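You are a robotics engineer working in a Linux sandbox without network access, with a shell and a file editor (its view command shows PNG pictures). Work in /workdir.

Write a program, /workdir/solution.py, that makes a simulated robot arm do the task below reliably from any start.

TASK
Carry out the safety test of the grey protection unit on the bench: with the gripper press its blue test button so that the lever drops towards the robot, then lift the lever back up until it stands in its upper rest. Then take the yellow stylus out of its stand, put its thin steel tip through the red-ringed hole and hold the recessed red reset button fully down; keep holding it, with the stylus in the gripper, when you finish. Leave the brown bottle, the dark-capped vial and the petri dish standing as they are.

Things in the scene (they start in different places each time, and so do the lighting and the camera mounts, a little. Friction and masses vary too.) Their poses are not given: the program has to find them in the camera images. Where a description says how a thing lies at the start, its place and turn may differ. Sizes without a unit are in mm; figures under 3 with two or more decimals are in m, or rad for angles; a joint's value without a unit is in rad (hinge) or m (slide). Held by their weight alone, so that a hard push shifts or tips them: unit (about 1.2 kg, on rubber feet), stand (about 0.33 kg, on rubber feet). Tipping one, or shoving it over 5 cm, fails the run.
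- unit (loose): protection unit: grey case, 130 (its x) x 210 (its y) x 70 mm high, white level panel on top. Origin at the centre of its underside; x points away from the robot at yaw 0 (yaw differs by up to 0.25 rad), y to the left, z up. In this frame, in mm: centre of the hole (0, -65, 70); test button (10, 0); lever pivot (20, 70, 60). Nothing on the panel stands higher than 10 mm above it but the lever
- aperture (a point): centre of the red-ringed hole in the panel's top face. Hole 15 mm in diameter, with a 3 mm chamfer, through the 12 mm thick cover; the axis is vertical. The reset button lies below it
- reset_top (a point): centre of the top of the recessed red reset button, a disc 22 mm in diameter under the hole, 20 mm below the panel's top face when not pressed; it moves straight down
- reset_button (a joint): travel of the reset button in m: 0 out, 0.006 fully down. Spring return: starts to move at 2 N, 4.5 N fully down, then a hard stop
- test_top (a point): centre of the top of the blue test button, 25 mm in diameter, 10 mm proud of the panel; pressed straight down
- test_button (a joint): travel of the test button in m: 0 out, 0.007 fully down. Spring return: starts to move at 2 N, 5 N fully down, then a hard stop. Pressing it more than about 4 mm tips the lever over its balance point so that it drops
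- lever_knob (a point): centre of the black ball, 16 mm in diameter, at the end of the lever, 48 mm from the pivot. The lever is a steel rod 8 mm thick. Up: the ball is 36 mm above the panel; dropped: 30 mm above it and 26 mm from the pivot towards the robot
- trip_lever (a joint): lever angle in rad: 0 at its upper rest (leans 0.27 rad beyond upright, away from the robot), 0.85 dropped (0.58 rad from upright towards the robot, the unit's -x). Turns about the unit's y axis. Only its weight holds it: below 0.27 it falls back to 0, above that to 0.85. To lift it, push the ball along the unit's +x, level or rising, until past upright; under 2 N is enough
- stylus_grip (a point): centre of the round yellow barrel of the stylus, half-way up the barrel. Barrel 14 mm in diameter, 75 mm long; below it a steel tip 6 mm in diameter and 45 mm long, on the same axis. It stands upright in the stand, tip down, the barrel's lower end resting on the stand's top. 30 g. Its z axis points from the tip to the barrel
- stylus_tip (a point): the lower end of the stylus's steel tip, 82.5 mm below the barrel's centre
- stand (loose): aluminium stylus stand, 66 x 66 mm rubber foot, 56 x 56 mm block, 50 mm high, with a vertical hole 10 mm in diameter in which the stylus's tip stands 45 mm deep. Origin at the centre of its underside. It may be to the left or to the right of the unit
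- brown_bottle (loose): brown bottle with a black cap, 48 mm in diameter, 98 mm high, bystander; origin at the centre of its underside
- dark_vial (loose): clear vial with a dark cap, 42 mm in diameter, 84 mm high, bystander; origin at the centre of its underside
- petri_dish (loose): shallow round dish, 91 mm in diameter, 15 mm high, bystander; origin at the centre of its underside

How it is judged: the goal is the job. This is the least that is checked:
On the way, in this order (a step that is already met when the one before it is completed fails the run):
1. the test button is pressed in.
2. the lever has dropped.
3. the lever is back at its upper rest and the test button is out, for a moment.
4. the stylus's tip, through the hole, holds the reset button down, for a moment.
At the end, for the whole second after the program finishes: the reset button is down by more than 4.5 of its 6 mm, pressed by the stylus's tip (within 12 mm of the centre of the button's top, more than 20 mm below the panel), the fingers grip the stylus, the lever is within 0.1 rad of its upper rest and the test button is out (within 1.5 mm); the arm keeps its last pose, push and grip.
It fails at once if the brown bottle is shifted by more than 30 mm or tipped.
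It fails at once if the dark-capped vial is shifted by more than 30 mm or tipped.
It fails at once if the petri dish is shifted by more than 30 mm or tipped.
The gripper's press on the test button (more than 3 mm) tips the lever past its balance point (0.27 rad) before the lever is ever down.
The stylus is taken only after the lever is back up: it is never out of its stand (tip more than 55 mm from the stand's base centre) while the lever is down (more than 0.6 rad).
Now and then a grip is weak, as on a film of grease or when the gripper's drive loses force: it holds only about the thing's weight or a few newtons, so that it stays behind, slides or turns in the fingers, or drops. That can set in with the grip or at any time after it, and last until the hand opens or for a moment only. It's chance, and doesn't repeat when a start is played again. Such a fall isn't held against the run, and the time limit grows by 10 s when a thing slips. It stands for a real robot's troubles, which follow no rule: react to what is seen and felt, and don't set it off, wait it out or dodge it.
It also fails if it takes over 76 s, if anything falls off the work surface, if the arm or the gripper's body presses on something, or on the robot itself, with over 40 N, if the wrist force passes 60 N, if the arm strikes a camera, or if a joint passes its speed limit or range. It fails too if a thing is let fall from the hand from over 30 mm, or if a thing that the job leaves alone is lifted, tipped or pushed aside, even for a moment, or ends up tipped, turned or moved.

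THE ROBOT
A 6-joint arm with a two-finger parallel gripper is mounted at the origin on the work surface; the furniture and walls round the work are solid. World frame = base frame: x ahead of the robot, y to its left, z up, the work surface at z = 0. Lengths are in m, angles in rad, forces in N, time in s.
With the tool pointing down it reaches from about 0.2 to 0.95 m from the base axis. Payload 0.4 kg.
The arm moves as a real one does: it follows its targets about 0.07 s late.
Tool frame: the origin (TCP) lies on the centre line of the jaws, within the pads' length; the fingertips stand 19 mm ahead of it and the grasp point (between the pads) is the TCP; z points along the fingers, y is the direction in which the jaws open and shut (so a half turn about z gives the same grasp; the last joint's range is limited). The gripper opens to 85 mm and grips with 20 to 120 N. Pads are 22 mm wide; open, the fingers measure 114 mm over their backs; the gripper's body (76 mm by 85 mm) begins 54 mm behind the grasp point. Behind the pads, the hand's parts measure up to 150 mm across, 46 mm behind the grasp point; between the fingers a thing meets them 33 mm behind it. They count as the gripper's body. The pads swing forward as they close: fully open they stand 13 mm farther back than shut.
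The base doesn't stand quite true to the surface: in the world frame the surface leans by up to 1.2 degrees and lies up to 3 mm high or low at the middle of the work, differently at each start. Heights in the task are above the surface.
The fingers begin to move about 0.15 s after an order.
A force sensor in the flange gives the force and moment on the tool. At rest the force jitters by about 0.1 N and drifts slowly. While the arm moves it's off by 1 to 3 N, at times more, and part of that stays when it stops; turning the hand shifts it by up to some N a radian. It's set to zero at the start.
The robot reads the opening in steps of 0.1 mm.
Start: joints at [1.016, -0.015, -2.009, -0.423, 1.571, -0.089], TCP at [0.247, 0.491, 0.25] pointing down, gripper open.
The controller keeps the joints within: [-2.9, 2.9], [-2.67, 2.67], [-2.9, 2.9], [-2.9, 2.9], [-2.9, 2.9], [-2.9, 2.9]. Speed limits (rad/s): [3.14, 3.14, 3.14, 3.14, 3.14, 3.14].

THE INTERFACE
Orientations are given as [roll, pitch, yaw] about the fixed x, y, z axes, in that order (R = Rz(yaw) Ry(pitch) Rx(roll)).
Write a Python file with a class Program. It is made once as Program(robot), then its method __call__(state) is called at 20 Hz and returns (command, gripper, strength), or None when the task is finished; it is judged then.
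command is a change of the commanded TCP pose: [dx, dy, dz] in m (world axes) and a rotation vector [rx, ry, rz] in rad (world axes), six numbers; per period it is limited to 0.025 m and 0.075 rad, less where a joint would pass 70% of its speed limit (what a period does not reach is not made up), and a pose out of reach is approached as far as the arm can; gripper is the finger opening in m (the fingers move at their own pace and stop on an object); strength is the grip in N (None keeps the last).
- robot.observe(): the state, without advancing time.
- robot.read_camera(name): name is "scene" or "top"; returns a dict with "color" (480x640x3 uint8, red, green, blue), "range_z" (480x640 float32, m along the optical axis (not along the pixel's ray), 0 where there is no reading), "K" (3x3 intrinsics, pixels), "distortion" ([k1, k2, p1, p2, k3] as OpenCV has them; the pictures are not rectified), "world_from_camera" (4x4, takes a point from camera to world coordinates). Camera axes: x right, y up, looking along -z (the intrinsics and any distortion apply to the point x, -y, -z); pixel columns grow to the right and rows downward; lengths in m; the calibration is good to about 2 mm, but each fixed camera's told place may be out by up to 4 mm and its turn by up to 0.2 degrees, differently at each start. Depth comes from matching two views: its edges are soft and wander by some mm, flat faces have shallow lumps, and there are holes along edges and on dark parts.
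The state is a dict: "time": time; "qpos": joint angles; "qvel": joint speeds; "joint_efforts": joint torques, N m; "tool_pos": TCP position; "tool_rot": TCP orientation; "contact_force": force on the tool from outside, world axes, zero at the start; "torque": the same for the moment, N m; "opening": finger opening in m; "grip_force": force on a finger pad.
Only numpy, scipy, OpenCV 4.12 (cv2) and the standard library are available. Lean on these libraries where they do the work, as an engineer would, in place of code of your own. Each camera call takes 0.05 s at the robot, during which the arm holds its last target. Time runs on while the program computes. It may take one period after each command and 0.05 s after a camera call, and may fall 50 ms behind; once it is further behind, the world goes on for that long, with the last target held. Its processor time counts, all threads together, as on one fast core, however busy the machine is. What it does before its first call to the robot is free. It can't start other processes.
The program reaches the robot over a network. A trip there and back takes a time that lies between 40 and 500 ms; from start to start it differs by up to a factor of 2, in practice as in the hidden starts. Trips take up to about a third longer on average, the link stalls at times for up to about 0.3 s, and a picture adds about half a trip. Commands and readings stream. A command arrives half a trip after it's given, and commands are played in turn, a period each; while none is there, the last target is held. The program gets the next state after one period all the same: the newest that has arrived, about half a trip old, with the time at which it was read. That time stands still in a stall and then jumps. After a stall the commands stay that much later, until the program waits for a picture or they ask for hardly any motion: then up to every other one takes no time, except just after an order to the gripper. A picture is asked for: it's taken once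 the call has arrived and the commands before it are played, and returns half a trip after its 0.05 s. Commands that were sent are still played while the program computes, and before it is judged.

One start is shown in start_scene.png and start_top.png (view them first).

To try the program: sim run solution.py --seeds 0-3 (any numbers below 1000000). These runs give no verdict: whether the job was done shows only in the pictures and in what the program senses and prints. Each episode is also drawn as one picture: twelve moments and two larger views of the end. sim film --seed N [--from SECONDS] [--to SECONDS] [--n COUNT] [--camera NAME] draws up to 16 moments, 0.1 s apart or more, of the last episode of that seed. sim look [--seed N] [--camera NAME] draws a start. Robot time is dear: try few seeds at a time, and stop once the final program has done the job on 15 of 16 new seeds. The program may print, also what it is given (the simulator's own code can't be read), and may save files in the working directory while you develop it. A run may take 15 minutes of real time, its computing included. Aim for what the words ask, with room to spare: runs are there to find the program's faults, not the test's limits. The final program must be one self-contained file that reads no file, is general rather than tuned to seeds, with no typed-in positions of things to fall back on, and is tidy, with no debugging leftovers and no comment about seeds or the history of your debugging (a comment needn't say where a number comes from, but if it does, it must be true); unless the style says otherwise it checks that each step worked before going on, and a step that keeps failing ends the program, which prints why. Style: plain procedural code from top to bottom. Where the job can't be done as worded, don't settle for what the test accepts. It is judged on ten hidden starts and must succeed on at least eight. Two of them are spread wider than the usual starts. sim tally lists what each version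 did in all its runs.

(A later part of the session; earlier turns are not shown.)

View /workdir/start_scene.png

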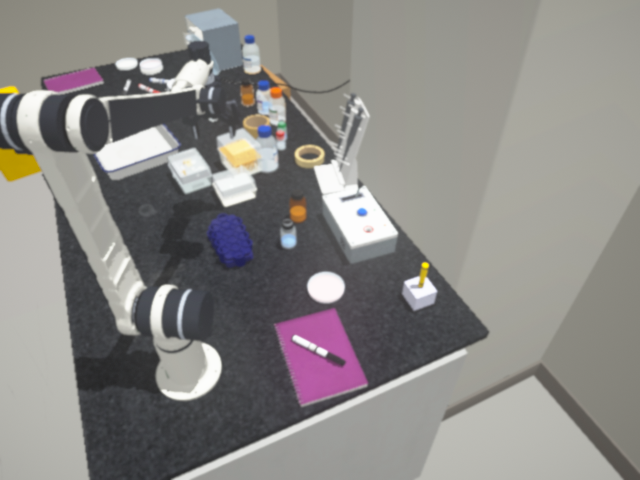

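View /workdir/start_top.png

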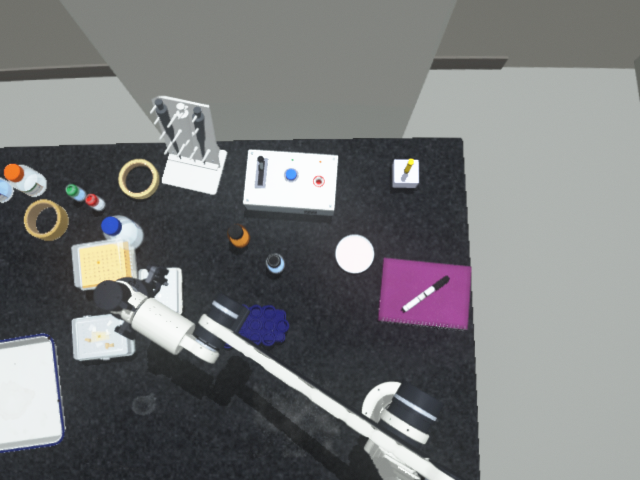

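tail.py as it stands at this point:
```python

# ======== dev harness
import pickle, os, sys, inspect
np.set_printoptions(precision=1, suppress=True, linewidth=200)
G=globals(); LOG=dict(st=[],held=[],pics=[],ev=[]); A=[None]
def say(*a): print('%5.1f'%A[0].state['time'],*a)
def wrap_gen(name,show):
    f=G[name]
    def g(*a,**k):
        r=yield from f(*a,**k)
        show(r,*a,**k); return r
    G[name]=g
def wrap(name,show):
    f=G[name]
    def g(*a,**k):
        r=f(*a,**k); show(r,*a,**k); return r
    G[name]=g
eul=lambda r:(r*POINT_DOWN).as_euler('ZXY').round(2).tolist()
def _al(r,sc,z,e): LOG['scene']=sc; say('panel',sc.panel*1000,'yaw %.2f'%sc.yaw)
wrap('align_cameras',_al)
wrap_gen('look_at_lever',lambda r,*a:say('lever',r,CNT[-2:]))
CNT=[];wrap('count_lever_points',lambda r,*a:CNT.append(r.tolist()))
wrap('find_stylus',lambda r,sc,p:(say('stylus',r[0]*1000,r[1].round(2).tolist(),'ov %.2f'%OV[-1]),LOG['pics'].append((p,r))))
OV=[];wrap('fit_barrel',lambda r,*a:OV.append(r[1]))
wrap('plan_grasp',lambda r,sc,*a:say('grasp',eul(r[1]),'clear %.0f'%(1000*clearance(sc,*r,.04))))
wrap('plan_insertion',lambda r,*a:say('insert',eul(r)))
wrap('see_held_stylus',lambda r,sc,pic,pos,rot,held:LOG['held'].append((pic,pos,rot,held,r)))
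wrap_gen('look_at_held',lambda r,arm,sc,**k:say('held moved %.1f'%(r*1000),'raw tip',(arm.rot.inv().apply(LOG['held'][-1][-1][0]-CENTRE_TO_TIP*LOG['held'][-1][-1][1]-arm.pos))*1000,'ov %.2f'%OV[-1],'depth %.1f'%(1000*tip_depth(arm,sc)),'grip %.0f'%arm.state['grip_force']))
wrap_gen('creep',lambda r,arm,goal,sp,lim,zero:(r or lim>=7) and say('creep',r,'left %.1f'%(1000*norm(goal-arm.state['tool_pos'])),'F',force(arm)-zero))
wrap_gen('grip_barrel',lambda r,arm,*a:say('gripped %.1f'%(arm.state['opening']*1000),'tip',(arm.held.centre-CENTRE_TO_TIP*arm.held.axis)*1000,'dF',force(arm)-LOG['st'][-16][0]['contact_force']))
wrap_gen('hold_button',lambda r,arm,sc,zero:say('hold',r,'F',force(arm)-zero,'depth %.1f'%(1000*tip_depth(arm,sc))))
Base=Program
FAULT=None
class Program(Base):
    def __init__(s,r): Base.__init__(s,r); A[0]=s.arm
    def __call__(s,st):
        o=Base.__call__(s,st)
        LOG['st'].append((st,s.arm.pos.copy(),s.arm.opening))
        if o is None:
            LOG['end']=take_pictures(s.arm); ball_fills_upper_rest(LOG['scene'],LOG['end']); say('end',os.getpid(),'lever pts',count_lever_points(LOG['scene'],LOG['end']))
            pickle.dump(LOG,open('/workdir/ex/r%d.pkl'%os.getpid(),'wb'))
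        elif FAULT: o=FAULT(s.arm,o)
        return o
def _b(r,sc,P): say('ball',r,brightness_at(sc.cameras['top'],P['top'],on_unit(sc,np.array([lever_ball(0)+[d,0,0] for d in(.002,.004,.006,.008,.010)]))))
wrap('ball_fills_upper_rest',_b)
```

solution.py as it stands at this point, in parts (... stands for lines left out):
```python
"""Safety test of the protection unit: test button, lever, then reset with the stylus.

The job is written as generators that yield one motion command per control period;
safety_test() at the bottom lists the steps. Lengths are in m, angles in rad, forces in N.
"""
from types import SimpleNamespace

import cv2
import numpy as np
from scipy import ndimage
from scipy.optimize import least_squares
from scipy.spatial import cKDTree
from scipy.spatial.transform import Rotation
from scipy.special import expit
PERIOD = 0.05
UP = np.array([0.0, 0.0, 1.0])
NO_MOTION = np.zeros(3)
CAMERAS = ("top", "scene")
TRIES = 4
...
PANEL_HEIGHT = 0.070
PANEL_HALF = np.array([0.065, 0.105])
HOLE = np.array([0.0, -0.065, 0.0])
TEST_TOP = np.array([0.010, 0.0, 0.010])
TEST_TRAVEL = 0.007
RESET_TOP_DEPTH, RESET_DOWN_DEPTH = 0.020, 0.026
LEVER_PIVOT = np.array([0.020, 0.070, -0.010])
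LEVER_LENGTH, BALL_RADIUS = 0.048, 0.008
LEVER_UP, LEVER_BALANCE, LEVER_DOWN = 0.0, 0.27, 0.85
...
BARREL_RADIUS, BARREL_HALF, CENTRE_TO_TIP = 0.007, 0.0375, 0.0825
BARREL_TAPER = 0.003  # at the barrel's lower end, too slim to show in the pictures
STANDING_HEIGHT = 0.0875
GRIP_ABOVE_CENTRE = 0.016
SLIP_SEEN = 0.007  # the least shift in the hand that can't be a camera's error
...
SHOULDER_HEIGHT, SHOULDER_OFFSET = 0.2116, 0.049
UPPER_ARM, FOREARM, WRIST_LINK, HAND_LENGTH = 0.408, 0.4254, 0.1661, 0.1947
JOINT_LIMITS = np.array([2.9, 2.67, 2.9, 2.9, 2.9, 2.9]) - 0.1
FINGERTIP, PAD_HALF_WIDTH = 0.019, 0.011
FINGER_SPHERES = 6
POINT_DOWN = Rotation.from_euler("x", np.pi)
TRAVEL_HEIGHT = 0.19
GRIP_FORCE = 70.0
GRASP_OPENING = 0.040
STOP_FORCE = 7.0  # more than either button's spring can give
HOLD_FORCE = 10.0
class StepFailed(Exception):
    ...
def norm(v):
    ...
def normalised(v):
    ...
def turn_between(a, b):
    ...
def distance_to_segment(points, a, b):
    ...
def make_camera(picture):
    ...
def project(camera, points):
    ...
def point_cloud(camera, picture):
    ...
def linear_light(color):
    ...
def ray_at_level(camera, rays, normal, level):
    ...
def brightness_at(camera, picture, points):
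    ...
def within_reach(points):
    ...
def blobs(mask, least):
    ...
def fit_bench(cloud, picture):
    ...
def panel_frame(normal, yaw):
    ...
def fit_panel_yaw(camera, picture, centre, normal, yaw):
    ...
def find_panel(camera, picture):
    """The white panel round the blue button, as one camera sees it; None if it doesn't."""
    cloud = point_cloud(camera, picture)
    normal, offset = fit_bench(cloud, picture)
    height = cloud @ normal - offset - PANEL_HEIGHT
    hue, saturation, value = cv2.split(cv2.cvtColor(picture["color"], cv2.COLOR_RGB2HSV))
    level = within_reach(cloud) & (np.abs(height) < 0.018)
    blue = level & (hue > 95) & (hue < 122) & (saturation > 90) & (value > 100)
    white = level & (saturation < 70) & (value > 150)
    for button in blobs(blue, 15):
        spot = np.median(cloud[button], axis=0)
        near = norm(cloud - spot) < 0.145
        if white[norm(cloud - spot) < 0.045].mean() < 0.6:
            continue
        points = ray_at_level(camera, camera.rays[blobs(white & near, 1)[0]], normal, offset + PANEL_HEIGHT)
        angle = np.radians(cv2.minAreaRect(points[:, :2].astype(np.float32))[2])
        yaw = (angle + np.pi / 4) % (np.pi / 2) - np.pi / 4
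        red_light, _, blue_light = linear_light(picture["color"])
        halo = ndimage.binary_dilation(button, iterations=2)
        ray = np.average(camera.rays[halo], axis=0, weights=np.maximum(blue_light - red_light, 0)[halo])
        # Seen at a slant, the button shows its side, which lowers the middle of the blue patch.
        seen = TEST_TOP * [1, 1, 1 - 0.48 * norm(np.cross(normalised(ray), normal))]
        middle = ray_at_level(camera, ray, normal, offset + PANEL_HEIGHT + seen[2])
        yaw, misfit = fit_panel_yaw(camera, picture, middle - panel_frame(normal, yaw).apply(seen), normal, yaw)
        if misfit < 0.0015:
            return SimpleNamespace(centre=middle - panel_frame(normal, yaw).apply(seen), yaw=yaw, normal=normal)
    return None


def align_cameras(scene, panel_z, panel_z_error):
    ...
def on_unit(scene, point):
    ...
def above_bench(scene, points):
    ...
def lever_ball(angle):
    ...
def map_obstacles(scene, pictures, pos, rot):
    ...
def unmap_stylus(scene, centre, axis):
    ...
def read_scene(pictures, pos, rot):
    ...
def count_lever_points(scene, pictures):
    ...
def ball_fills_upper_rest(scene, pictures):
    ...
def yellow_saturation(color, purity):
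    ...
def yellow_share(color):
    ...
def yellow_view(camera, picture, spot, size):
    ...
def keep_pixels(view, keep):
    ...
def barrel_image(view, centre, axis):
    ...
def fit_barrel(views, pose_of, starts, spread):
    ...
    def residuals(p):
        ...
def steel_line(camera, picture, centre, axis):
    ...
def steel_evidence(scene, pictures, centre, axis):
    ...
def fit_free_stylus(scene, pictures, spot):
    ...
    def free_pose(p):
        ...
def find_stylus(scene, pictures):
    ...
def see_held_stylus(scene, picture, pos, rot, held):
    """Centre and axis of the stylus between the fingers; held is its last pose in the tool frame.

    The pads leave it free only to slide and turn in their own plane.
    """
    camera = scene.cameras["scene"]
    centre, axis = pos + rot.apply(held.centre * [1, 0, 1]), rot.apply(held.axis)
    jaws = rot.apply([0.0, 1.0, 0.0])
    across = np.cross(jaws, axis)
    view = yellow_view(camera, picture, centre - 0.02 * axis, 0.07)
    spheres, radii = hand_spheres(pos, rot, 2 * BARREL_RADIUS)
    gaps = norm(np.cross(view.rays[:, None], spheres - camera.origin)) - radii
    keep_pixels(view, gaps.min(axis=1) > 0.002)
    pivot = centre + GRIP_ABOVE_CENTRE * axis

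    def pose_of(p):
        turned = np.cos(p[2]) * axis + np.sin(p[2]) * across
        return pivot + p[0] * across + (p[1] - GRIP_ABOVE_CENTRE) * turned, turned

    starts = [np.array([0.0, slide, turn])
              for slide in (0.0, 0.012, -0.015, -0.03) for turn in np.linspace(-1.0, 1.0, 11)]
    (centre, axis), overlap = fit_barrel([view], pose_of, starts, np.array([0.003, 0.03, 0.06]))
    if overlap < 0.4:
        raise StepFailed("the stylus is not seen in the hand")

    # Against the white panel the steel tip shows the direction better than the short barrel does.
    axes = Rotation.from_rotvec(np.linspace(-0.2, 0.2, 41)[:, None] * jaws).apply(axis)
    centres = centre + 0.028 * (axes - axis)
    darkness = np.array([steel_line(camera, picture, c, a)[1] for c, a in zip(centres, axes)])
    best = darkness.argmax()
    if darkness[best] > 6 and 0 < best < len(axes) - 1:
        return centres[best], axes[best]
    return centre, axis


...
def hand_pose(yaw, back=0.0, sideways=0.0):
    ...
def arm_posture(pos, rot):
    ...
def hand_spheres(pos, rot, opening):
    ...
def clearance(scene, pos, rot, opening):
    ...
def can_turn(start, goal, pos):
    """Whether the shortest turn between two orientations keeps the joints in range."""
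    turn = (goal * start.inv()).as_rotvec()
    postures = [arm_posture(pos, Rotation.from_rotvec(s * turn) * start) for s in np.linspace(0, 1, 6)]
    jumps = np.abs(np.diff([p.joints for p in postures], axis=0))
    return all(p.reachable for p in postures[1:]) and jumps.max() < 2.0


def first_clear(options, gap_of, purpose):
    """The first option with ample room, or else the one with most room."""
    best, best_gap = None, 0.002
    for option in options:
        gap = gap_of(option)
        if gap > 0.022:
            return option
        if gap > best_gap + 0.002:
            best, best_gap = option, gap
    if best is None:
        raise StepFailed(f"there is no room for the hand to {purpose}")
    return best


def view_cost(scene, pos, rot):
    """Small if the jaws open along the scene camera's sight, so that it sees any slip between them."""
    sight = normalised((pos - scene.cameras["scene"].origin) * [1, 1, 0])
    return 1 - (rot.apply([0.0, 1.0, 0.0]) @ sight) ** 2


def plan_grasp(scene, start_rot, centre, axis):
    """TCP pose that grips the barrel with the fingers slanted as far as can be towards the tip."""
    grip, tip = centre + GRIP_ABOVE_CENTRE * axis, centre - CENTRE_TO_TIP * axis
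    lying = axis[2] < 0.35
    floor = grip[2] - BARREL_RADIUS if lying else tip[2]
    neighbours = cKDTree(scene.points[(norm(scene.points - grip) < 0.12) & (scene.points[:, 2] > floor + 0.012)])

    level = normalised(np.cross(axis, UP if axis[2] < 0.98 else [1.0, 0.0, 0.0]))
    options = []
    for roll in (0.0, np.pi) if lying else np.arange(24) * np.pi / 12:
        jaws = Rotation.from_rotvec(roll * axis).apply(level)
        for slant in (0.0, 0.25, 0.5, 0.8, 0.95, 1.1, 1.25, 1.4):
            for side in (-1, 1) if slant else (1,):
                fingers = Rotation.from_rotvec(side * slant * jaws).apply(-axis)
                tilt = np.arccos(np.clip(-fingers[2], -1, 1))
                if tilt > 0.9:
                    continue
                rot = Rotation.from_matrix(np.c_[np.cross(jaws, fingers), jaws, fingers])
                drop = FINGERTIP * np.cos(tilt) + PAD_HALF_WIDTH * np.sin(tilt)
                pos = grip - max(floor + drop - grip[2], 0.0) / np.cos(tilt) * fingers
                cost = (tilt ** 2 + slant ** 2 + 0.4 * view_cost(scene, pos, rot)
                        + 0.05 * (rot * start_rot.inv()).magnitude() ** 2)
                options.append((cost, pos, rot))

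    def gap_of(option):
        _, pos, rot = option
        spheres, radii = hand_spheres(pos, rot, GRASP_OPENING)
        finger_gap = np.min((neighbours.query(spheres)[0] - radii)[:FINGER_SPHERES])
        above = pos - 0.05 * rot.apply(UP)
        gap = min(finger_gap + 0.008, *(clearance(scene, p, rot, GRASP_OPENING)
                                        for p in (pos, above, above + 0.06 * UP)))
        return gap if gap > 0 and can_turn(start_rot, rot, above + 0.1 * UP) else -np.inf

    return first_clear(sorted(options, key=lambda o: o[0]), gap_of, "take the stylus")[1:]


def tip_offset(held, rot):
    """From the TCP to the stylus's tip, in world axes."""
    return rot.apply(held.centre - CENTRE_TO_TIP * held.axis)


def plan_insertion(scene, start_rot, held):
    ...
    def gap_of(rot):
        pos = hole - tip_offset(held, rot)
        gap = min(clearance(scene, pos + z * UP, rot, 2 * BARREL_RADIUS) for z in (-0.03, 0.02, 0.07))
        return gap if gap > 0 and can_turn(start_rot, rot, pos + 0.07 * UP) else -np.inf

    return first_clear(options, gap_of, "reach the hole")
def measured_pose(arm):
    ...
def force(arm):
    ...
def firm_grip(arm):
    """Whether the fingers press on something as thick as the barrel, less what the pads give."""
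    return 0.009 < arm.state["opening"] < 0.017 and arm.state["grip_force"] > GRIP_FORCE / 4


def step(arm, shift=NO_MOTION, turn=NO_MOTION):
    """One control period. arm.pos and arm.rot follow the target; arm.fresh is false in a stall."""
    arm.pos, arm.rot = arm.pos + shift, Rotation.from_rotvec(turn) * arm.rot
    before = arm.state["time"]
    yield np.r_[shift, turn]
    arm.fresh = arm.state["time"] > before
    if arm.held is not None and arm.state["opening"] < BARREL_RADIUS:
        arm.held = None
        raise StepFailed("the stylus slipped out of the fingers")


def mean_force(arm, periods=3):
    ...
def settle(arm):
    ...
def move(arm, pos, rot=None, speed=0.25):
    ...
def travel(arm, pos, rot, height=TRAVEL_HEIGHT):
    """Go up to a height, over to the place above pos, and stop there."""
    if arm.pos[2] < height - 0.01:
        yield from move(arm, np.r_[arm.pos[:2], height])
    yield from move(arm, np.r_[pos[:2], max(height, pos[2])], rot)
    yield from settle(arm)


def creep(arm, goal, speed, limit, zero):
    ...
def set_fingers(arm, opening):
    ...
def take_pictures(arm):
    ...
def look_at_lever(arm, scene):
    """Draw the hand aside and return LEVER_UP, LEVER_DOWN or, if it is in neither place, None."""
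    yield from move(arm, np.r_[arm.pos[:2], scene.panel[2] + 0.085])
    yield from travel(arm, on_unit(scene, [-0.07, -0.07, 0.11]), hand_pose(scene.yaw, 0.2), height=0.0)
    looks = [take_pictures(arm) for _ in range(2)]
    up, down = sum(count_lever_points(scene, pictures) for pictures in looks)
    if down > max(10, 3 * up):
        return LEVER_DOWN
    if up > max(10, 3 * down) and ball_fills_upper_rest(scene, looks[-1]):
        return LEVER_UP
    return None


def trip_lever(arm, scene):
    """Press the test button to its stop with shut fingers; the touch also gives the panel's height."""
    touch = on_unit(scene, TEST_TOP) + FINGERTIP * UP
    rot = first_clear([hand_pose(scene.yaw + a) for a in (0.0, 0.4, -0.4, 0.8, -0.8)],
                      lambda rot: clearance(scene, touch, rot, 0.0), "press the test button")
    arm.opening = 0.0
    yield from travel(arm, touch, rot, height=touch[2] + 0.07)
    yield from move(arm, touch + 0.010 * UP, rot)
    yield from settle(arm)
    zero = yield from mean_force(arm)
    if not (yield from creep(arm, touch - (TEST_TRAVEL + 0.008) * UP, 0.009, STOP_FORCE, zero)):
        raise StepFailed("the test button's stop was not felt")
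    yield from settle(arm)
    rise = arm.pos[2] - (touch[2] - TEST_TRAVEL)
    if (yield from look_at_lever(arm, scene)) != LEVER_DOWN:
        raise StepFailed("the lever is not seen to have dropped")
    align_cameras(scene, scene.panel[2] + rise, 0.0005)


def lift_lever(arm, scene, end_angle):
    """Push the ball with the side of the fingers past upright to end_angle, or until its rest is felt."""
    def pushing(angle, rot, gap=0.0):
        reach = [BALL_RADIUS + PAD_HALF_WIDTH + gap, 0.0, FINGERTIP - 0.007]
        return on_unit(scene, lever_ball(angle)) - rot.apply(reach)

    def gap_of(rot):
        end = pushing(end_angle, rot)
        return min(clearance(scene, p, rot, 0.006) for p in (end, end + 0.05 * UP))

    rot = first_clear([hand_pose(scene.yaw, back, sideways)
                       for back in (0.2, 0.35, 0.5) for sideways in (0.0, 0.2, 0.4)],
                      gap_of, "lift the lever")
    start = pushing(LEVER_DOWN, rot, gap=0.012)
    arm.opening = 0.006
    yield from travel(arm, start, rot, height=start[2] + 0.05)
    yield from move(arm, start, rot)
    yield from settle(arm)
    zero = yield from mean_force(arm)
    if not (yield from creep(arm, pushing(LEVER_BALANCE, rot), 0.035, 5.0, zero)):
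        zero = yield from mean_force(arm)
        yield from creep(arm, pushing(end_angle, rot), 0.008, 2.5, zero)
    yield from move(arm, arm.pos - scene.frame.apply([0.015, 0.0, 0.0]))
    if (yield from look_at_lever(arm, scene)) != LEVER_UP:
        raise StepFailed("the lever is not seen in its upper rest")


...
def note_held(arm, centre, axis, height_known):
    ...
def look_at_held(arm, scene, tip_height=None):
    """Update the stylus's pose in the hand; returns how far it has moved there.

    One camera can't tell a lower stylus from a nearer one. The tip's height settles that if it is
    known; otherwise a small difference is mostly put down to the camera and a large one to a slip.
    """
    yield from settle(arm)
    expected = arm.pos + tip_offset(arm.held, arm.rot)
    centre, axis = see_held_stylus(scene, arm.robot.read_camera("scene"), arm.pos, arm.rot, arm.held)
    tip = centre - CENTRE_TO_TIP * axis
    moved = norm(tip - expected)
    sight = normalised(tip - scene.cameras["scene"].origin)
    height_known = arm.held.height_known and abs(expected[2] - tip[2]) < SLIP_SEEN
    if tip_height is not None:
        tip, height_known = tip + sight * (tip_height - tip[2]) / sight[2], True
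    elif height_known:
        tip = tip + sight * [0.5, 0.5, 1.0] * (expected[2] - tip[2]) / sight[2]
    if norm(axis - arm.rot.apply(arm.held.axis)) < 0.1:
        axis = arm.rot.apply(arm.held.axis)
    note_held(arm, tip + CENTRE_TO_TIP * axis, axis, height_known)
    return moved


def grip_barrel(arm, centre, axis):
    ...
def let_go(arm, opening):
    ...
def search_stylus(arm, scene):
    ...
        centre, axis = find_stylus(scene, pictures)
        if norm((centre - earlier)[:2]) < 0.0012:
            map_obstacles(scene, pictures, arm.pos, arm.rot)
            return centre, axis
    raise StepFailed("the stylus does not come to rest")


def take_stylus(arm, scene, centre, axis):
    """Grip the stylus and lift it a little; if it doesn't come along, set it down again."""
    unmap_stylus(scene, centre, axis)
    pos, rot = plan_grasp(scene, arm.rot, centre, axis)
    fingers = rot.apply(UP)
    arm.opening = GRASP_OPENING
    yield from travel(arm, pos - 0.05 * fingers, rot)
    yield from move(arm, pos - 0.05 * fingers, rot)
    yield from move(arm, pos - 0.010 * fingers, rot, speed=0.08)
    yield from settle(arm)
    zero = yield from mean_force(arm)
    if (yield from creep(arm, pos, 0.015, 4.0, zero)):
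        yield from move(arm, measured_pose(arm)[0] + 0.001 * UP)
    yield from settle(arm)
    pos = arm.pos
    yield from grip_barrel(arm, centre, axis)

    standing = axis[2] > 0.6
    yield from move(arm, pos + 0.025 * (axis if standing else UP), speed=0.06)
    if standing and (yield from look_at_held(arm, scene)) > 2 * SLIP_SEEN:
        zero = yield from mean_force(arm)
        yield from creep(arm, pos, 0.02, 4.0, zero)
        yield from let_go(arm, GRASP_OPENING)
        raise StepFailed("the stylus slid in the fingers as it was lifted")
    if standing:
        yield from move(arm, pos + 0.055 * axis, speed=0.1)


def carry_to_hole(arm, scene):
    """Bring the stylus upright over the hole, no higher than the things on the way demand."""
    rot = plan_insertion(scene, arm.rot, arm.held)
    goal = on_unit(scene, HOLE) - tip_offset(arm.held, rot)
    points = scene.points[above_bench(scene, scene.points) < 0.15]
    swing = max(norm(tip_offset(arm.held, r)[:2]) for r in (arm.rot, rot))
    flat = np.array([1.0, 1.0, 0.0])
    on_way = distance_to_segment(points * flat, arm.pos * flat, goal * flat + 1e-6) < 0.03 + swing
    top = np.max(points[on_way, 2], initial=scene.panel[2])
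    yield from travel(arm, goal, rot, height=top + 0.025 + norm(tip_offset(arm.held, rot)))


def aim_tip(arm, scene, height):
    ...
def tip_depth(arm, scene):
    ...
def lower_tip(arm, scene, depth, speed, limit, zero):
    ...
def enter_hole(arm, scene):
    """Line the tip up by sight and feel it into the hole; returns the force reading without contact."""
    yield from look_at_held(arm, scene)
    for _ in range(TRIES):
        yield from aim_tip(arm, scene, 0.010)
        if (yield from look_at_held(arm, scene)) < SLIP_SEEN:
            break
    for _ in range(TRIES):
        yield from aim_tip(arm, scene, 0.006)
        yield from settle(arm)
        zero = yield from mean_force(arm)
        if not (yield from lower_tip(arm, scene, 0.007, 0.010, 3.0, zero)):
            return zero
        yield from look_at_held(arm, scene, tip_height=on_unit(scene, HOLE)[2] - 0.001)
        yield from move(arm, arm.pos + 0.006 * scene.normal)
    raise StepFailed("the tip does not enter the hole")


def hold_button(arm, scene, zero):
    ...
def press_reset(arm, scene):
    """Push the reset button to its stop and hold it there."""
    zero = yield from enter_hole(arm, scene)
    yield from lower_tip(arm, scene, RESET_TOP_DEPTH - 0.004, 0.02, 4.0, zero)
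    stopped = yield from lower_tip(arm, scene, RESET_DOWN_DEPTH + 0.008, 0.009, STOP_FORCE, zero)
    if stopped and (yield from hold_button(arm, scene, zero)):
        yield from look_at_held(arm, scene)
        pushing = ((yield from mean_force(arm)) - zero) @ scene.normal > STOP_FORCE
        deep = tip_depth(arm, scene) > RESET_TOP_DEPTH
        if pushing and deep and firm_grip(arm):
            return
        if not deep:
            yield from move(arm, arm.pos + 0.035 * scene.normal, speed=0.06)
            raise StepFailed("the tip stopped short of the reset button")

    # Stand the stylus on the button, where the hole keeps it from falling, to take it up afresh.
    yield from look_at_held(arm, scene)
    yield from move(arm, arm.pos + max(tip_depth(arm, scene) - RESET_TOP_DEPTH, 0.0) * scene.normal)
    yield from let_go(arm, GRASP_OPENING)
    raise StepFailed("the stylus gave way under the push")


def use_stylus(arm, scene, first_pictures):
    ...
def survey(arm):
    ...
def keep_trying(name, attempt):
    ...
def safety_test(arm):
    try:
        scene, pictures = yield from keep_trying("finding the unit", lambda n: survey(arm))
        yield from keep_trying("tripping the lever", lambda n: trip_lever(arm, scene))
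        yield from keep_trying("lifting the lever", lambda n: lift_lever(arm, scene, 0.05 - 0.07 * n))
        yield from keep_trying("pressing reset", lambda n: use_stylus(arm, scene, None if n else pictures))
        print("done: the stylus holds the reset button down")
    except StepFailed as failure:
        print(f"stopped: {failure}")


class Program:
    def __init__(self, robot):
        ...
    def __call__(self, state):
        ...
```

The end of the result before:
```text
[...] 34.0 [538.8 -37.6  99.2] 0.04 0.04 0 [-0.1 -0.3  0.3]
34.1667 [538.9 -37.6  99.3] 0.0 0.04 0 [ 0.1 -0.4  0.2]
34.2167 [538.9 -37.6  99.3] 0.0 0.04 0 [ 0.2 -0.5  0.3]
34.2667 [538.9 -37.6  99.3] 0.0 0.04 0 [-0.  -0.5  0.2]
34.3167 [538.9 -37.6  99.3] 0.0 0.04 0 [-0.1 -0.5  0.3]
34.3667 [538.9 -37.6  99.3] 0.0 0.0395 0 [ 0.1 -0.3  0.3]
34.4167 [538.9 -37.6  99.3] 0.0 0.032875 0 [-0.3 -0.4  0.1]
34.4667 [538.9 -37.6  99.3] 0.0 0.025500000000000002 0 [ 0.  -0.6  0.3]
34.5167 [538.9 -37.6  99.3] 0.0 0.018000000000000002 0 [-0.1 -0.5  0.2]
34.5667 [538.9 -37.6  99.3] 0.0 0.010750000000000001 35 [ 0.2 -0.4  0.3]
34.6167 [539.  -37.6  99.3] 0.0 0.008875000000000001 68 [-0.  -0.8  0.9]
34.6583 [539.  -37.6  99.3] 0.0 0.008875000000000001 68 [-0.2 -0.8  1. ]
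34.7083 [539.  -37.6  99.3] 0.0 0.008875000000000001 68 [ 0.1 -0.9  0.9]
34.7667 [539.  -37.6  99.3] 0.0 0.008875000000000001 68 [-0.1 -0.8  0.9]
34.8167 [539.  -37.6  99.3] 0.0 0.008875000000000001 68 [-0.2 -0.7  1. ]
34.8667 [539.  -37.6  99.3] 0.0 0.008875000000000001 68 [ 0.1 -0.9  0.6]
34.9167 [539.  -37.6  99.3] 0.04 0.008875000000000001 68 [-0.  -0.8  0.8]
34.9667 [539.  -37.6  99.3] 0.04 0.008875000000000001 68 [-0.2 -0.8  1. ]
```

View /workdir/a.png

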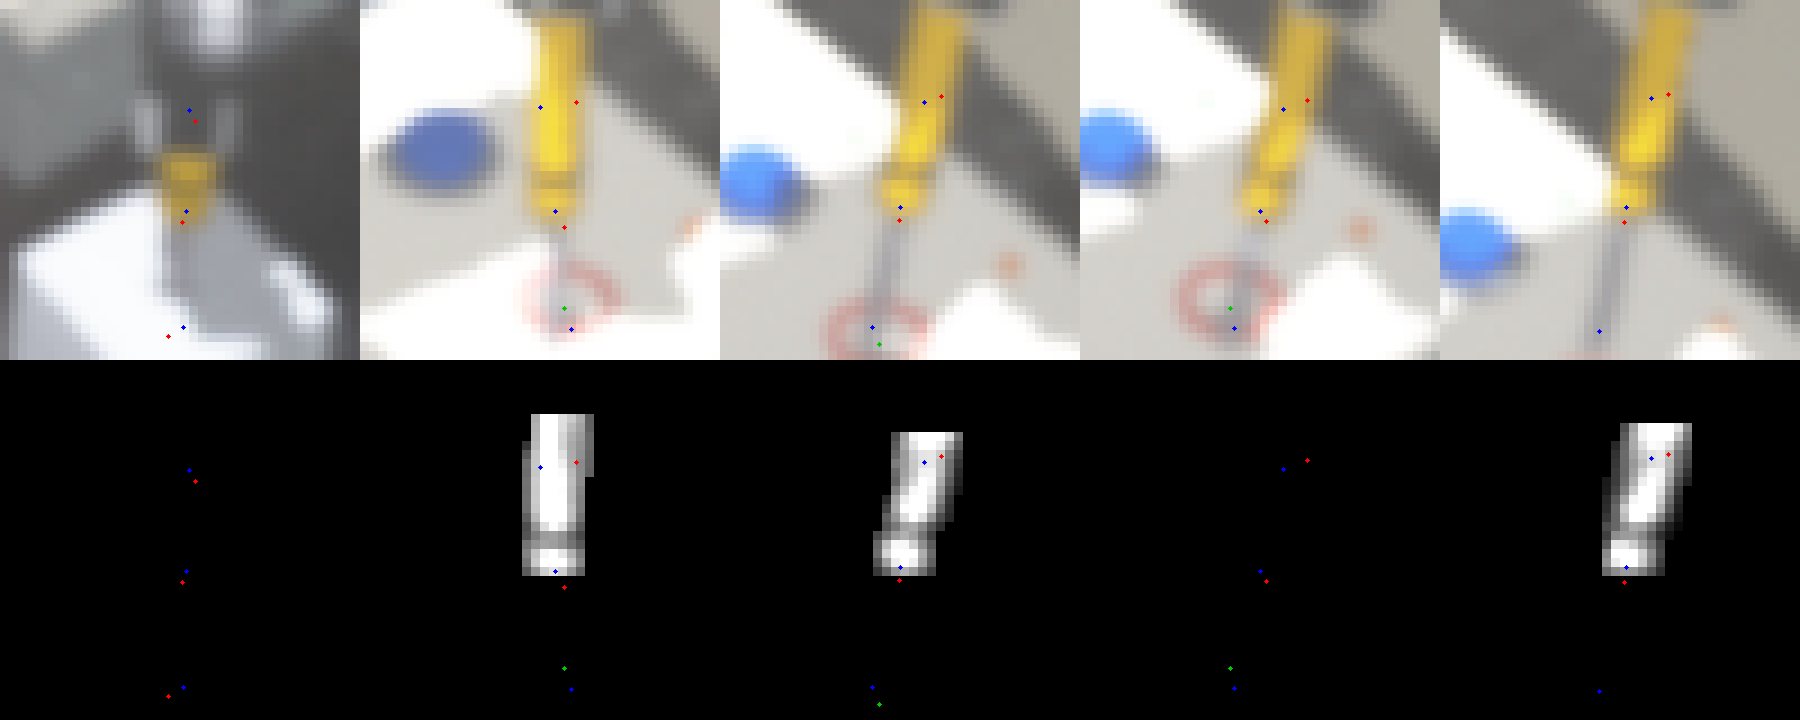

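```bash
cd /workdir; python3 - <<'E'
s=open('solution.py').read()
def R(a,b):
    global s
    assert s.count(a)==1,(a,s.count(a)); s=s.replace(a,b)
def B(a,b,new):
    global s
    i=s.index(a);j=s.index(b,i);s=s[:i]+new+s[j:]
B("def first_clear","def view_cost",'''def first_clear(options, gap_of):
    """The first option with ample room, or else the one with most room; None if none has any."""
    best, best_gap = None, 0.0
    for option in options:
        gap = gap_of(option)
        if gap > 0.022:
            return option
        if gap > best_gap + 0.002:
            best, best_gap = option, gap
    return best


def needed(choice, purpose):
    if choice is None:
        raise StepFailed(f"there is no room for the hand to {purpose}")
    return choice


''')
B("def plan_grasp","def tip_offset",'''def plan_grasp(scene, start_rot, centre, axis, slants, stations=(GRIP_ABOVE_CENTRE,)):
    """TCP pose that grips the barrel, or None.

    A slant is the angle between the fingers and the way the tip points; a station is a place on
    the barrel, measured up from its centre.
    """
    lying = axis[2] < 0.35
    floor = centre[2] - (BARREL_RADIUS if lying else CENTRE_TO_TIP * axis[2])
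    nearby = (norm(scene.points - centre) < 0.14) & (scene.points[:, 2] > floor + 0.015)
    neighbours = cKDTree(scene.points[nearby])

    level = normalised(np.cross(axis, UP if axis[2] < 0.98 else [1.0, 0.0, 0.0]))
    rolls = (0.0, np.pi) if lying else np.arange(24) * np.pi / 12
    options = []
    for roll, slant, station in product(rolls, {*slants, *(-s for s in slants)}, stations):
        jaws = Rotation.from_rotvec(roll * axis).apply(level)
        fingers = Rotation.from_rotvec(slant * jaws).apply(-axis)
        tilt = np.arccos(np.clip(-fingers[2], -1, 1))
        if tilt > 0.9:
            continue
        rot = Rotation.from_matrix(np.c_[np.cross(jaws, fingers), jaws, fingers])
        grip = centre + station * axis
        corner_drop = FINGERTIP * np.cos(tilt) + PAD_HALF_WIDTH * np.sin(tilt)
        pos = grip - max(corner_drop + floor - grip[2], 0.0) / np.cos(tilt) * fingers
        cost = (tilt ** 2 + slant ** 2 + 10 * abs(station) + 0.4 * view_cost(scene, pos, rot)
                + 0.05 * (rot * start_rot.inv()).magnitude() ** 2)
        options.append((cost, pos, rot))

    def gap_of(grasp):
        pos, rot = grasp
        spheres, radii = hand_spheres(pos, rot, GRASP_OPENING)
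        finger_gap = np.min((neighbours.query(spheres)[0] - radii)[:FINGER_SPHERES])
        above = pos - 0.05 * rot.apply(UP)
        return min(finger_gap + 0.004,
                   *(clearance(scene, p, rot, GRASP_OPENING) for p in (pos, above, above + 0.06 * UP)))

    return first_clear([option[1:] for option in sorted(options, key=lambda o: o[0])], gap_of)


''')
R("from types import","from itertools import product\nfrom types import")
R('''        gap = min(clearance(scene, pos + z * UP, rot, 2 * BARREL_RADIUS) for z in (-0.03, 0.02, 0.07))
        return gap if gap > 0 and can_turn(start_rot, rot, pos + 0.07 * UP) else -np.inf

    return first_clear(options, gap_of, "reach the hole")''','''        return min(clearance(scene, pos + z * UP, rot, 2 * BARREL_RADIUS) for z in (-0.03, 0.02, 0.07))

    return needed(first_clear(options, gap_of), "reach the hole")''')
R('''    rot = first_clear([hand_pose(scene.yaw + a) for a in (0.0, 0.4, -0.4, 0.8, -0.8)],
                      lambda rot: clearance(scene, touch, rot, 0.0), "press the test button")''','''    options = [hand_pose(scene.yaw + a) for a in (0.0, 0.4, -0.4, 0.8, -0.8)]
    rot = needed(first_clear(options, lambda rot: clearance(scene, touch, rot, 0.0)), "press the button")''')
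R('''    rot = first_clear([hand_pose(scene.yaw, back, sideways)
                       for back in (0.2, 0.35, 0.5) for sideways in (0.0, 0.2, 0.4)],
                      gap_of, "lift the lever")''','''    options = [hand_pose(scene.yaw, *lean) for lean in product((0.2, 0.35, 0.5), (0.0, 0.2, 0.4))]
    rot = needed(first_clear(options, gap_of), "lift the lever")''')
R('''    yield from move(arm, np.r_[pos[:2], max(height, pos[2])], rot)
''','''    above = np.r_[pos[:2], max(height, pos[2])]
    if not (can_turn(arm.rot, rot, arm.pos) and can_turn(arm.rot, rot, above)):
        halfway = (arm.pos + above) / 2
        yield from move(arm, halfway, hand_pose(np.arctan2(halfway[1], halfway[0])))
    yield from move(arm, above, rot)
''')
R("over to the place above pos, and stop there.","over to the place above pos, and stop there, turning the way the joints allow.")
R("return 0.009 < arm.state","return 0.006 < arm.state")
R('arm.state["opening"] < BARREL_RADIUS:','arm.state["opening"] < 0.005:')
R('''        raise StepFailed("the stylus is not seen in the hand")
''','''        return None
''')
R('''    """Centre and axis of the stylus between the fingers; held is its last pose in the tool frame.

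    The pads leave it free only to slide and turn in their own plane.''','''    """Centre and axis of the stylus between the fingers, or None if it is hidden.

    held is its last pose in the tool frame; the pads let it only slide and turn in their own plane.''')
R('''    centre, axis = see_held_stylus(scene, arm.robot.read_camera("scene"), arm.pos, arm.rot, arm.held)
''','''    seen = see_held_stylus(scene, arm.robot.read_camera("scene"), arm.pos, arm.rot, arm.held)
    if seen is None:
        print("the stylus is hidden from the camera; going on by feel")
        return 0.0
    centre, axis = seen
''')
B("def take_stylus","    standing = axis[2] > 0.6",'''def pick_up(arm, scene, grasp, centre, axis):
    """Grip the stylus and lift it a little; if it doesn't come along, set it down again."""
    pos, rot = grasp
    fingers = rot.apply(UP)
    arm.opening = GRASP_OPENING
    yield from travel(arm, pos - 0.05 * fingers, rot)
    yield from move(arm, pos - 0.05 * fingers, rot)
    yield from move(arm, pos - 0.008 * fingers, rot, speed=0.08)
    yield from settle(arm)
    zero = yield from mean_force(arm)
    if (yield from creep(arm, pos, 0.012, 3.0, zero)):
        yield from settle(arm)
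        yield from move(arm, arm.pos + 0.0015 * UP)
    yield from settle(arm)
    pos = arm.pos
    yield from grip_barrel(arm, centre, axis)

''')
R('''def carry_to_hole(''','''def lay_on_panel(arm, scene):
    """Lay the held stylus on the bare part of the panel and return its pose there."""
    centre, axis = on_unit(scene, [-0.038, -0.045, BARREL_RADIUS]), scene.frame.apply([0.0, -1.0, 0.0])
    flat = normalised(arm.rot.apply(arm.held.axis) * [1, 1, 0])
    swing = Rotation.from_euler("z", np.arctan2(np.cross(flat, axis)[2], flat @ axis)) * arm.rot
    rot = turn_between(swing.apply(arm.held.axis), axis) * swing
    pos = centre - rot.apply(arm.held.centre)
    yield from travel(arm, pos, rot, height=0.17)
    yield from move(arm, pos + 0.008 * UP, rot)
    yield from settle(arm)
    zero = yield from mean_force(arm)
    if not (yield from creep(arm, pos - 0.008 * UP, 0.008, 3.0, zero)):
        raise StepFailed("the panel was not felt under the stylus")
    yield from settle(arm)
    yield from move(arm, arm.pos + 0.0015 * UP)
    yield from let_go(arm, 0.025)
    return centre, axis


def take_stylus(arm, scene, centre, axis):
    """Grip the stylus so that the hand can point it down. A fallen one may first need more room."""
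    unmap_stylus(scene, centre, axis)
    slants = (0.0, 0.25, 0.5, 0.8, 0.95)
    grasp = plan_grasp(scene, arm.rot, centre, axis, slants)
    if grasp is None:
        grasp = plan_grasp(scene, arm.rot, centre, axis, (1.3, 1.57, 1.85), (0.0, -0.02, 0.02))
        yield from pick_up(arm, scene, needed(grasp, "take the stylus"), centre, axis)
        centre, axis = yield from lay_on_panel(arm, scene)
        grasp = plan_grasp(scene, arm.rot, centre, axis, slants)
    yield from pick_up(arm, scene, needed(grasp, "take the stylus"), centre, axis)


def carry_to_hole(''')
R("lower_tip(arm, scene, 0.007, 0.010, 3.0, zero)","lower_tip(arm, scene, RESET_TOP_DEPTH - 0.006, 0.011, 3.0, zero)")
R("    yield from lower_tip(arm, scene, RESET_TOP_DEPTH - 0.004, 0.02, 4.0, zero)\n","")
R('''        print("done:''','''        up, down = count_lever_points(scene, take_pictures(arm))
        if down > max(10, 3 * up):
            raise StepFailed("the lever has dropped again")
        print("done:''')
open('solution.py','w').write(s)
t=open('tail.py').read()
t=t.replace("lambda r,sc,*a:say('grasp',","lambda r,sc,*a:say('no grasp') if r is None else say('grasp',").replace("lambda r,sc,pic,pos,rot,held:LOG","lambda r,sc,pic,pos,rot,held:r and LOG").replace("lambda r,arm,*a:say('gripped","lambda r,arm,*a:say('gripped").replace("lambda r,arm,sc,**k:say('held","lambda r,arm,sc,**k:r and say('held")
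open('tail.py','w').write(t)
E
cat > og.py <<'E'
import pickle,numpy as np,solution as S
for f in (1793,1794,1796):
    L=pickle.load(open('ex/r%d.pkl'%f,'rb'));sc=L['scene'];P,(c,a)=L['pics'][2];st=L['st'][0][0];rot=S.Rotation.from_euler('xyz',st['tool_rot'])
    S.map_obstacles(sc,P,st['tool_pos'],rot);S.unmap_stylus(sc,c,a)
    for args in (((0.0, 0.25, 0.5, 0.8, 0.95),),((1.3, 1.57, 1.85), (0.0, -0.02, 0.02))):
        g=S.plan_grasp(sc,rot,c,a,*args);print(f,g and (g[0],(g[1]*S.POINT_DOWN).as_euler('ZXY'),S.clearance(sc,*g,.04)))
E
python3 og.py; sed -i "s/D\['n'\]<7/D['n']<9/" drop.py
cat solution.py tail.py drop.py > devdrop.py; sim run devdrop.py --seeds 12,14,20,21 | grep -v -e panel\ \\[ -e ball -e printed -e lever\ 0
```

```text
1793 (array([ 0.53894706, -0.03652175,  0.09892274]), array([ 1.81197141e+00, -2.22044605e-16, -7.43738471e-01]), np.float64(0.05036967307216289))
1793 (array([ 0.53288838, -0.0118892 ,  0.09858541]), array([ 1.81197141e+00, -2.22044605e-16, -2.43738471e-01]), np.float64(0.04367492034445679))
1794 None
1794 (array([ 0.4162885 , -0.03263875,  0.02640261]), array([1.6218998 , 0.        , 0.23393108]), np.float64(0.024605388160863245))
1796 None
1796 (array([0.37414729, 0.16473958, 0.02322113]), array([-0.2749701 ,  0.        ,  0.02599327]), np.float64(0.019835686790322993))
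seed 12: ran (48.84 s, 0.75 s of it while the program computed)
  peaks (forces smoothed over 0.04 s; joint_speed as a share of its limit): {'wrist_N': 8.55, 'joint_speed': 0.5}
      6.5 creep True left 11.4 F [-1.5 -0.5  7.6]
     15.9 stylus [443.1 330.1  88.1] [-0.01, 0.01, 1.0] ov 0.73
     15.9 grasp [-0.26, -0.01, -0.02] clear 132
     21.1 gripped 11.2 tip [-0.3  0.  98.8] dF [-0.4 -0.3  0.8]
     21.8 held moved 1.2 raw tip [-1.3  0.  99.4] ov 0.81 depth 40.3 grip 68
     22.3 insert [-0.61, 0.0, -0.02]
     23.5 DROP at [504.6 127.8 207.8]
    pressing reset, try 1: the stylus slipped out of the fingers
     28.0 stylus [533.8  -7.9  84.2] [0.31, -0.95, 0.02] ov 0.83
     28.0 stylus [533.8  -7.9  84.2] [0.31, -0.95, 0.02] ov 0.83
     28.0 grasp [1.88, -0.0, -0.75] clear 41
     34.9 gripped 9.1 tip [71.   0.  88.2] dF [-0.2 -0.3  1. ]
     35.4 insert [2.4, -0.0, 0.81]
     38.9 held moved 1.2 raw tip [69.9 -0.  88.6] ov 0.83 depth -108.1 grip 68
    the stylus is hidden from the camera; going on by feel
     45.0 creep True left 7.2 F [0.4 0.2 7.1]
     46.5 hold True F [-0.2  0.1  8. ] depth 26.8
     46.7 held moved 4.1 raw tip [72.5  0.  85.4] ov 0.74 depth 26.5 grip 69
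    done: the stylus holds the reset button down
     46.9 end 1934 lever pts [28  0]
seed 14: stopped at 67.39 s: the program stopped with an error, or used up its computing time (67.39 s, 0.46 s of it while the program computed)
  peaks (forces smoothed over 0.04 s; joint_speed as a share of its limit): {'wrist_N': 10.8, 'joint_speed': 0.27}
    Traceback (most recent call last):
      File "/workdir/devdrop.py", line 1084, in __call__
        pickle.dump(LOG,open('/workdir/ex/r%d.pkl'%os.getpid(),'wb'))
        ~~~~~~~~~~~^^^^^^^^^^^^^^^^^^^^^^^^^^^^^^^^^^^^^^^^^^^^^^^^^^
    OSError: [Errno 27] File too large
      6.1 creep True left 8.4 F [-2.9 -1.4  7.9]
     15.5 stylus [462.7 -34.7  89.7] [-0.01, 0.01, 1.0] ov 0.73
     15.5 grasp [-0.52, -0.0, -0.01] clear 76
     20.6 gripped 11.2 tip [-0.1  0.  98.5] dF [-0.5 -0.9  1.2]
     21.3 held moved 5.5 raw tip [ 3.4 -0.  94.3] ov 0.82 depth 40.3 grip 68
     21.9 insert [-0.52, -0.0, -0.01]
     22.7 DROP at [491.7  36.  201.6]
     23.9 held moved 40.2 raw tip [  3.8  -0.  138.7] ov 0.81 depth 8.4 grip 68
     24.7 held moved 2.7 raw tip [  2.5   0.  136.2] ov 0.80 depth -12.2 grip 68
     26.8 creep True left 8.1 F [0.4 0.4 3.2]
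     27.2 held moved 1.0 raw tip [  2.8  -0.  137.2] ov 0.78 depth 1.0 grip 68
     28.9 creep True left 13.1 F [1.  0.4 4.2]
     29.2 held moved 9.1 raw tip [  3.7   0.  137.1] ov 0.79 depth 1.0 grip 69
     31.0 creep True left 13.6 F [ 0.2 -0.1  3.2]
     31.3 held moved 9.1 raw tip [  2.8   0.  136.8] ov 0.80 depth 1.0 grip 69
     33.3 creep True left 13.3 F [0.3 0.3 3.4]
     33.6 held moved 9.0 raw tip [  2.7  -0.  137.4] ov 0.79 depth 1.0 grip 69
    pressing reset, try 1: the tip does not enter the hole
     33.9 insert [-0.52, -0.0, 0.15]
     35.1 held moved 9.7 raw tip [  3.4   0.  137.4] ov 0.79 depth -31.6 grip 68
     35.8 held moved 7.6 raw tip [  3.3   0.  137.2] ov 0.80 depth -9.2 grip 68
     36.4 held moved 7.1 raw tip [  4.2   0.  136.6] ov 0.80 depth -8.8 grip 68
     37.0 held moved 6.4 raw tip [  3.5  -0.  136.1] ov 0.80 depth -10.1 grip 68
     38.6 creep True left 13.4 F [-0.1 -0.1  3.3]
     38.9 held moved 7.2 raw tip [  2.3   0.  137.2] ov 0.78 depth 1.0 grip 69
     40.6 creep True left 13.4 F [-0.7  0.8  3.2]
     40.8 held moved 9.1 raw tip [  2.9  -0.  137.3] ov 0.80 depth 1.0 grip 69
     42.8 creep True left 13.4 F [ 0.4 -0.1  3.8]
     43.1 held moved 9.1 raw tip [  3.2   0.  136.8] ov 0.79 depth 1.0 grip 69
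     44.9 creep True left 13.5 F [-0.6  0.4  3.6]
     45.1 held moved 9.8 raw tip [  2.5   0.  138.4] ov 0.80 depth 1.0 grip 69
    pressing reset, try 2: the tip does not enter the hole
     45.5 insert [-0.52, -0.0, 0.15]
     46.5 held moved 11.8 raw tip [  3.7   0.  139.4] ov 0.83 depth -22.7 grip 68
     47.2 held moved 0.5 raw tip [  3.9   0.  139.9] ov 0.84 depth -9.2 grip 68
     49.6 creep True left 4.0 F [-0.5 -0.5  3.1]
     49.9 held moved 3.1 raw tip [  2.1  -0.  137.4] ov 0.78 depth 1.0 grip 69
     51.6 creep True left 13.4 F [0.9 0.2 4. ]
     51.8 held moved 9.4 raw tip [  3.   -0.  137.2] ov 0.80 depth 1.0 grip 69
     53.6 creep True left 13.4 F [-0.8 -0.1  3.5]
     53.8 held moved 10.0 raw tip [  2.3   0.  138.2] ov 0.80 depth 1.0 grip 69
     55.8 creep True left 13.6 F [-0.   0.5  3.7]
     56.0 held moved 10.0 raw tip [  2.6   0.  137. ] ov 0.80 depth 1.0 grip 69
    pressing reset, try 3: the tip does not enter the hole
     56.4 insert [-0.52, -0.0, 0.15]
     57.5 held moved 10.8 raw tip [  3.7  -0.  139.4] ov 0.83 depth -22.5 grip 68
     58.2 held moved 2.4 raw tip [  3.2   0.  137.1] ov 0.79 depth -13.1 grip 68
     60.4 creep True left 6.8 F [-0.1 -0.2  3.3]
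     60.6 held moved 1.3 raw tip [  2.    0.  137.7] ov 0.80 depth 1.0 grip 69
     62.3 creep True left 13.5 F [ 0.6 -0.2  3.5]
     62.6 held moved 9.6 raw tip [  2.5  -0.  137.4] ov 0.79 depth 1.0 grip 69
     64.5 creep True left 13.4 F [ 0.5 -0.5  4.3]
     64.7 held moved 9.1 raw tip [  2.9  -0.  136.8] ov 0.79 depth 1.0 grip 69
     66.5 creep True left 13.5 F [-0.2  0.1  3.3]
     66.7 held moved 11.2 raw tip [  2.2  -0.  140.2] ov 0.83 depth 1.0 grip 69
    pressing reset, try 4: the tip does not enter the hole
    stopped: pressing reset failed 4 times
     67.1 end 1933 lever pts [44  0]
seed 20: ran (63.67 s, 0.77 s of it while the program computed)
  peaks (forces smoothed over 0.04 s; joint_speed as a share of its limit): {'wrist_N': 10.67, 'joint_speed': 0.39}
      6.4 creep True left 7.1 F [-3.8 -0.4  8.3]
     15.8 stylus [509.1 -73.3  93.3] [-0.01, 0.01, 1.0] ov 0.78
     15.8 grasp [-0.79, -0.0, -0.02] clear 79
     20.9 gripped 11.2 tip [-0.6  0.  98.6] dF [0.3 0.1 0.6]
     21.6 held moved 7.5 raw tip [ -7.7   0.  100.9] ov 0.82 depth 40.2 grip 68
     22.1 insert [-0.61, -0.01, -0.14]
     22.9 DROP at [480.2 -10.  201.8]
    pressing reset, try 1: the stylus slipped out of the fingers
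     27.3 stylus [422.3 -11.4  12.5] [-0.03, 1.0, 0.02] ov 0.85
     27.3 stylus [422.3 -11.4  12.5] [-0.03, 1.0, 0.02] ov 0.85
     27.3 no grasp
     27.3 grasp [1.61, 0.0, 0.25] clear 22
     33.9 gripped 9.6 tip [-60.    0.   31.4] dF [ 0.  -0.3  2.6]
     41.5 creep True left 10.2 F [-1.4  0.6  3.1]
     42.4 grasp [-1.56, 0.0, 0.76] clear 33
     47.5 gripped 9.6 tip [-70.9   0.   87.8] dF [-0.3 -0.4  1. ]
     47.9 insert [-0.52, -0.01, -0.81]
     51.6 held moved 2.5 raw tip [-68.5  -0.   87.1] ov 0.86 depth -69.6 grip 68
     52.5 held moved 5.6 raw tip [-72.7   0.   83.5] ov 0.83 depth -9.0 grip 68
     54.4 creep True left 9.8 F [-0.1 -0.4  3.6]
     54.6 held moved 0.2 raw tip [-72.8   0.   83.6] ov 0.85 depth 1.0 grip 69
     59.8 creep True left 7.2 F [-1.7  1.5  7.2]
     61.3 hold True F [-1.9  1.6  8. ] depth 27.0
     61.5 held moved 11.3 raw tip [-65.    0.   90.5] ov 0.80 depth 27.1 grip 69
    done: the stylus holds the reset button down
     61.8 end 1935 lever pts [32  0]
seed 21: ran (34.42 s, 1.23 s of it while the program computed)
  peaks (forces smoothed over 0.04 s; joint_speed as a share of its limit): {'wrist_N': 9.73, 'joint_speed': 0.26}
      6.9 creep True left 4.5 F [-3.2 -1.5  7.9]
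     16.1 stylus [ 610.4 -134.5   88.4] [0.02, 0.01, 1.0] ov 0.68
     16.1 grasp [-0.79, -0.02, 0.01] clear 38
     21.2 gripped 11.2 tip [-0.6  0.  98.9] dF [-0.5  0.8  2.8]
     21.9 held moved 5.5 raw tip [-2.7 -0.  93.9] ov 0.76 depth 40.5 grip 68
     22.4 insert [-0.61, -0.01, 0.01]
     23.8 DROP at [505.   75.9 207.9]
    the stylus is hidden from the camera; going on by feel
    pressing reset, try 1: the stylus slipped out of the fingers
     28.4 stylus [373.9  86.5  11.9] [-0.24, 0.97, 0.01] ov 0.80
     28.4 stylus [373.9  86.5  11.9] [-0.24, 0.97, 0.01] ov 0.80
     28.4 no grasp
     28.4 no grasp
    pressing reset, try 2: there is no room for the hand to take the stylus
     30.3 stylus [373.9  86.5  12. ] [-0.24, 0.97, 0.01] ov 0.80
     30.3 stylus [373.9  86.5  11.9] [-0.24, 0.97, 0.01] ov 0.80
     30.3 no grasp
     30.3 no grasp
    pressing reset, try 3: there is no room for the hand to take the stylus
     32.2 stylus [373.9  86.5  11.9] [-0.24, 0.97, 0.01] ov 0.80
     32.2 stylus [373.9  86.5  11.9] [-0.24, 0.97, 0.01] ov 0.80
     32.2 no grasp
     32.2 no grasp
    pressing reset, try 4: there is no room for the hand to take the stylus
    stopped: pressing reset failed 4 times
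     32.2 end 1940 lever pts [46  0]
seed 12 drawn, picture: /workdir/pics/film_38_12.png
seed 14 drawn, picture: /workdir/pics/film_38_14.png
seed 20 drawn, picture: /workdir/pics/film_38_20.png
seed 21 drawn, picture: /workdir/pics/film_38_21.png
4 run
```

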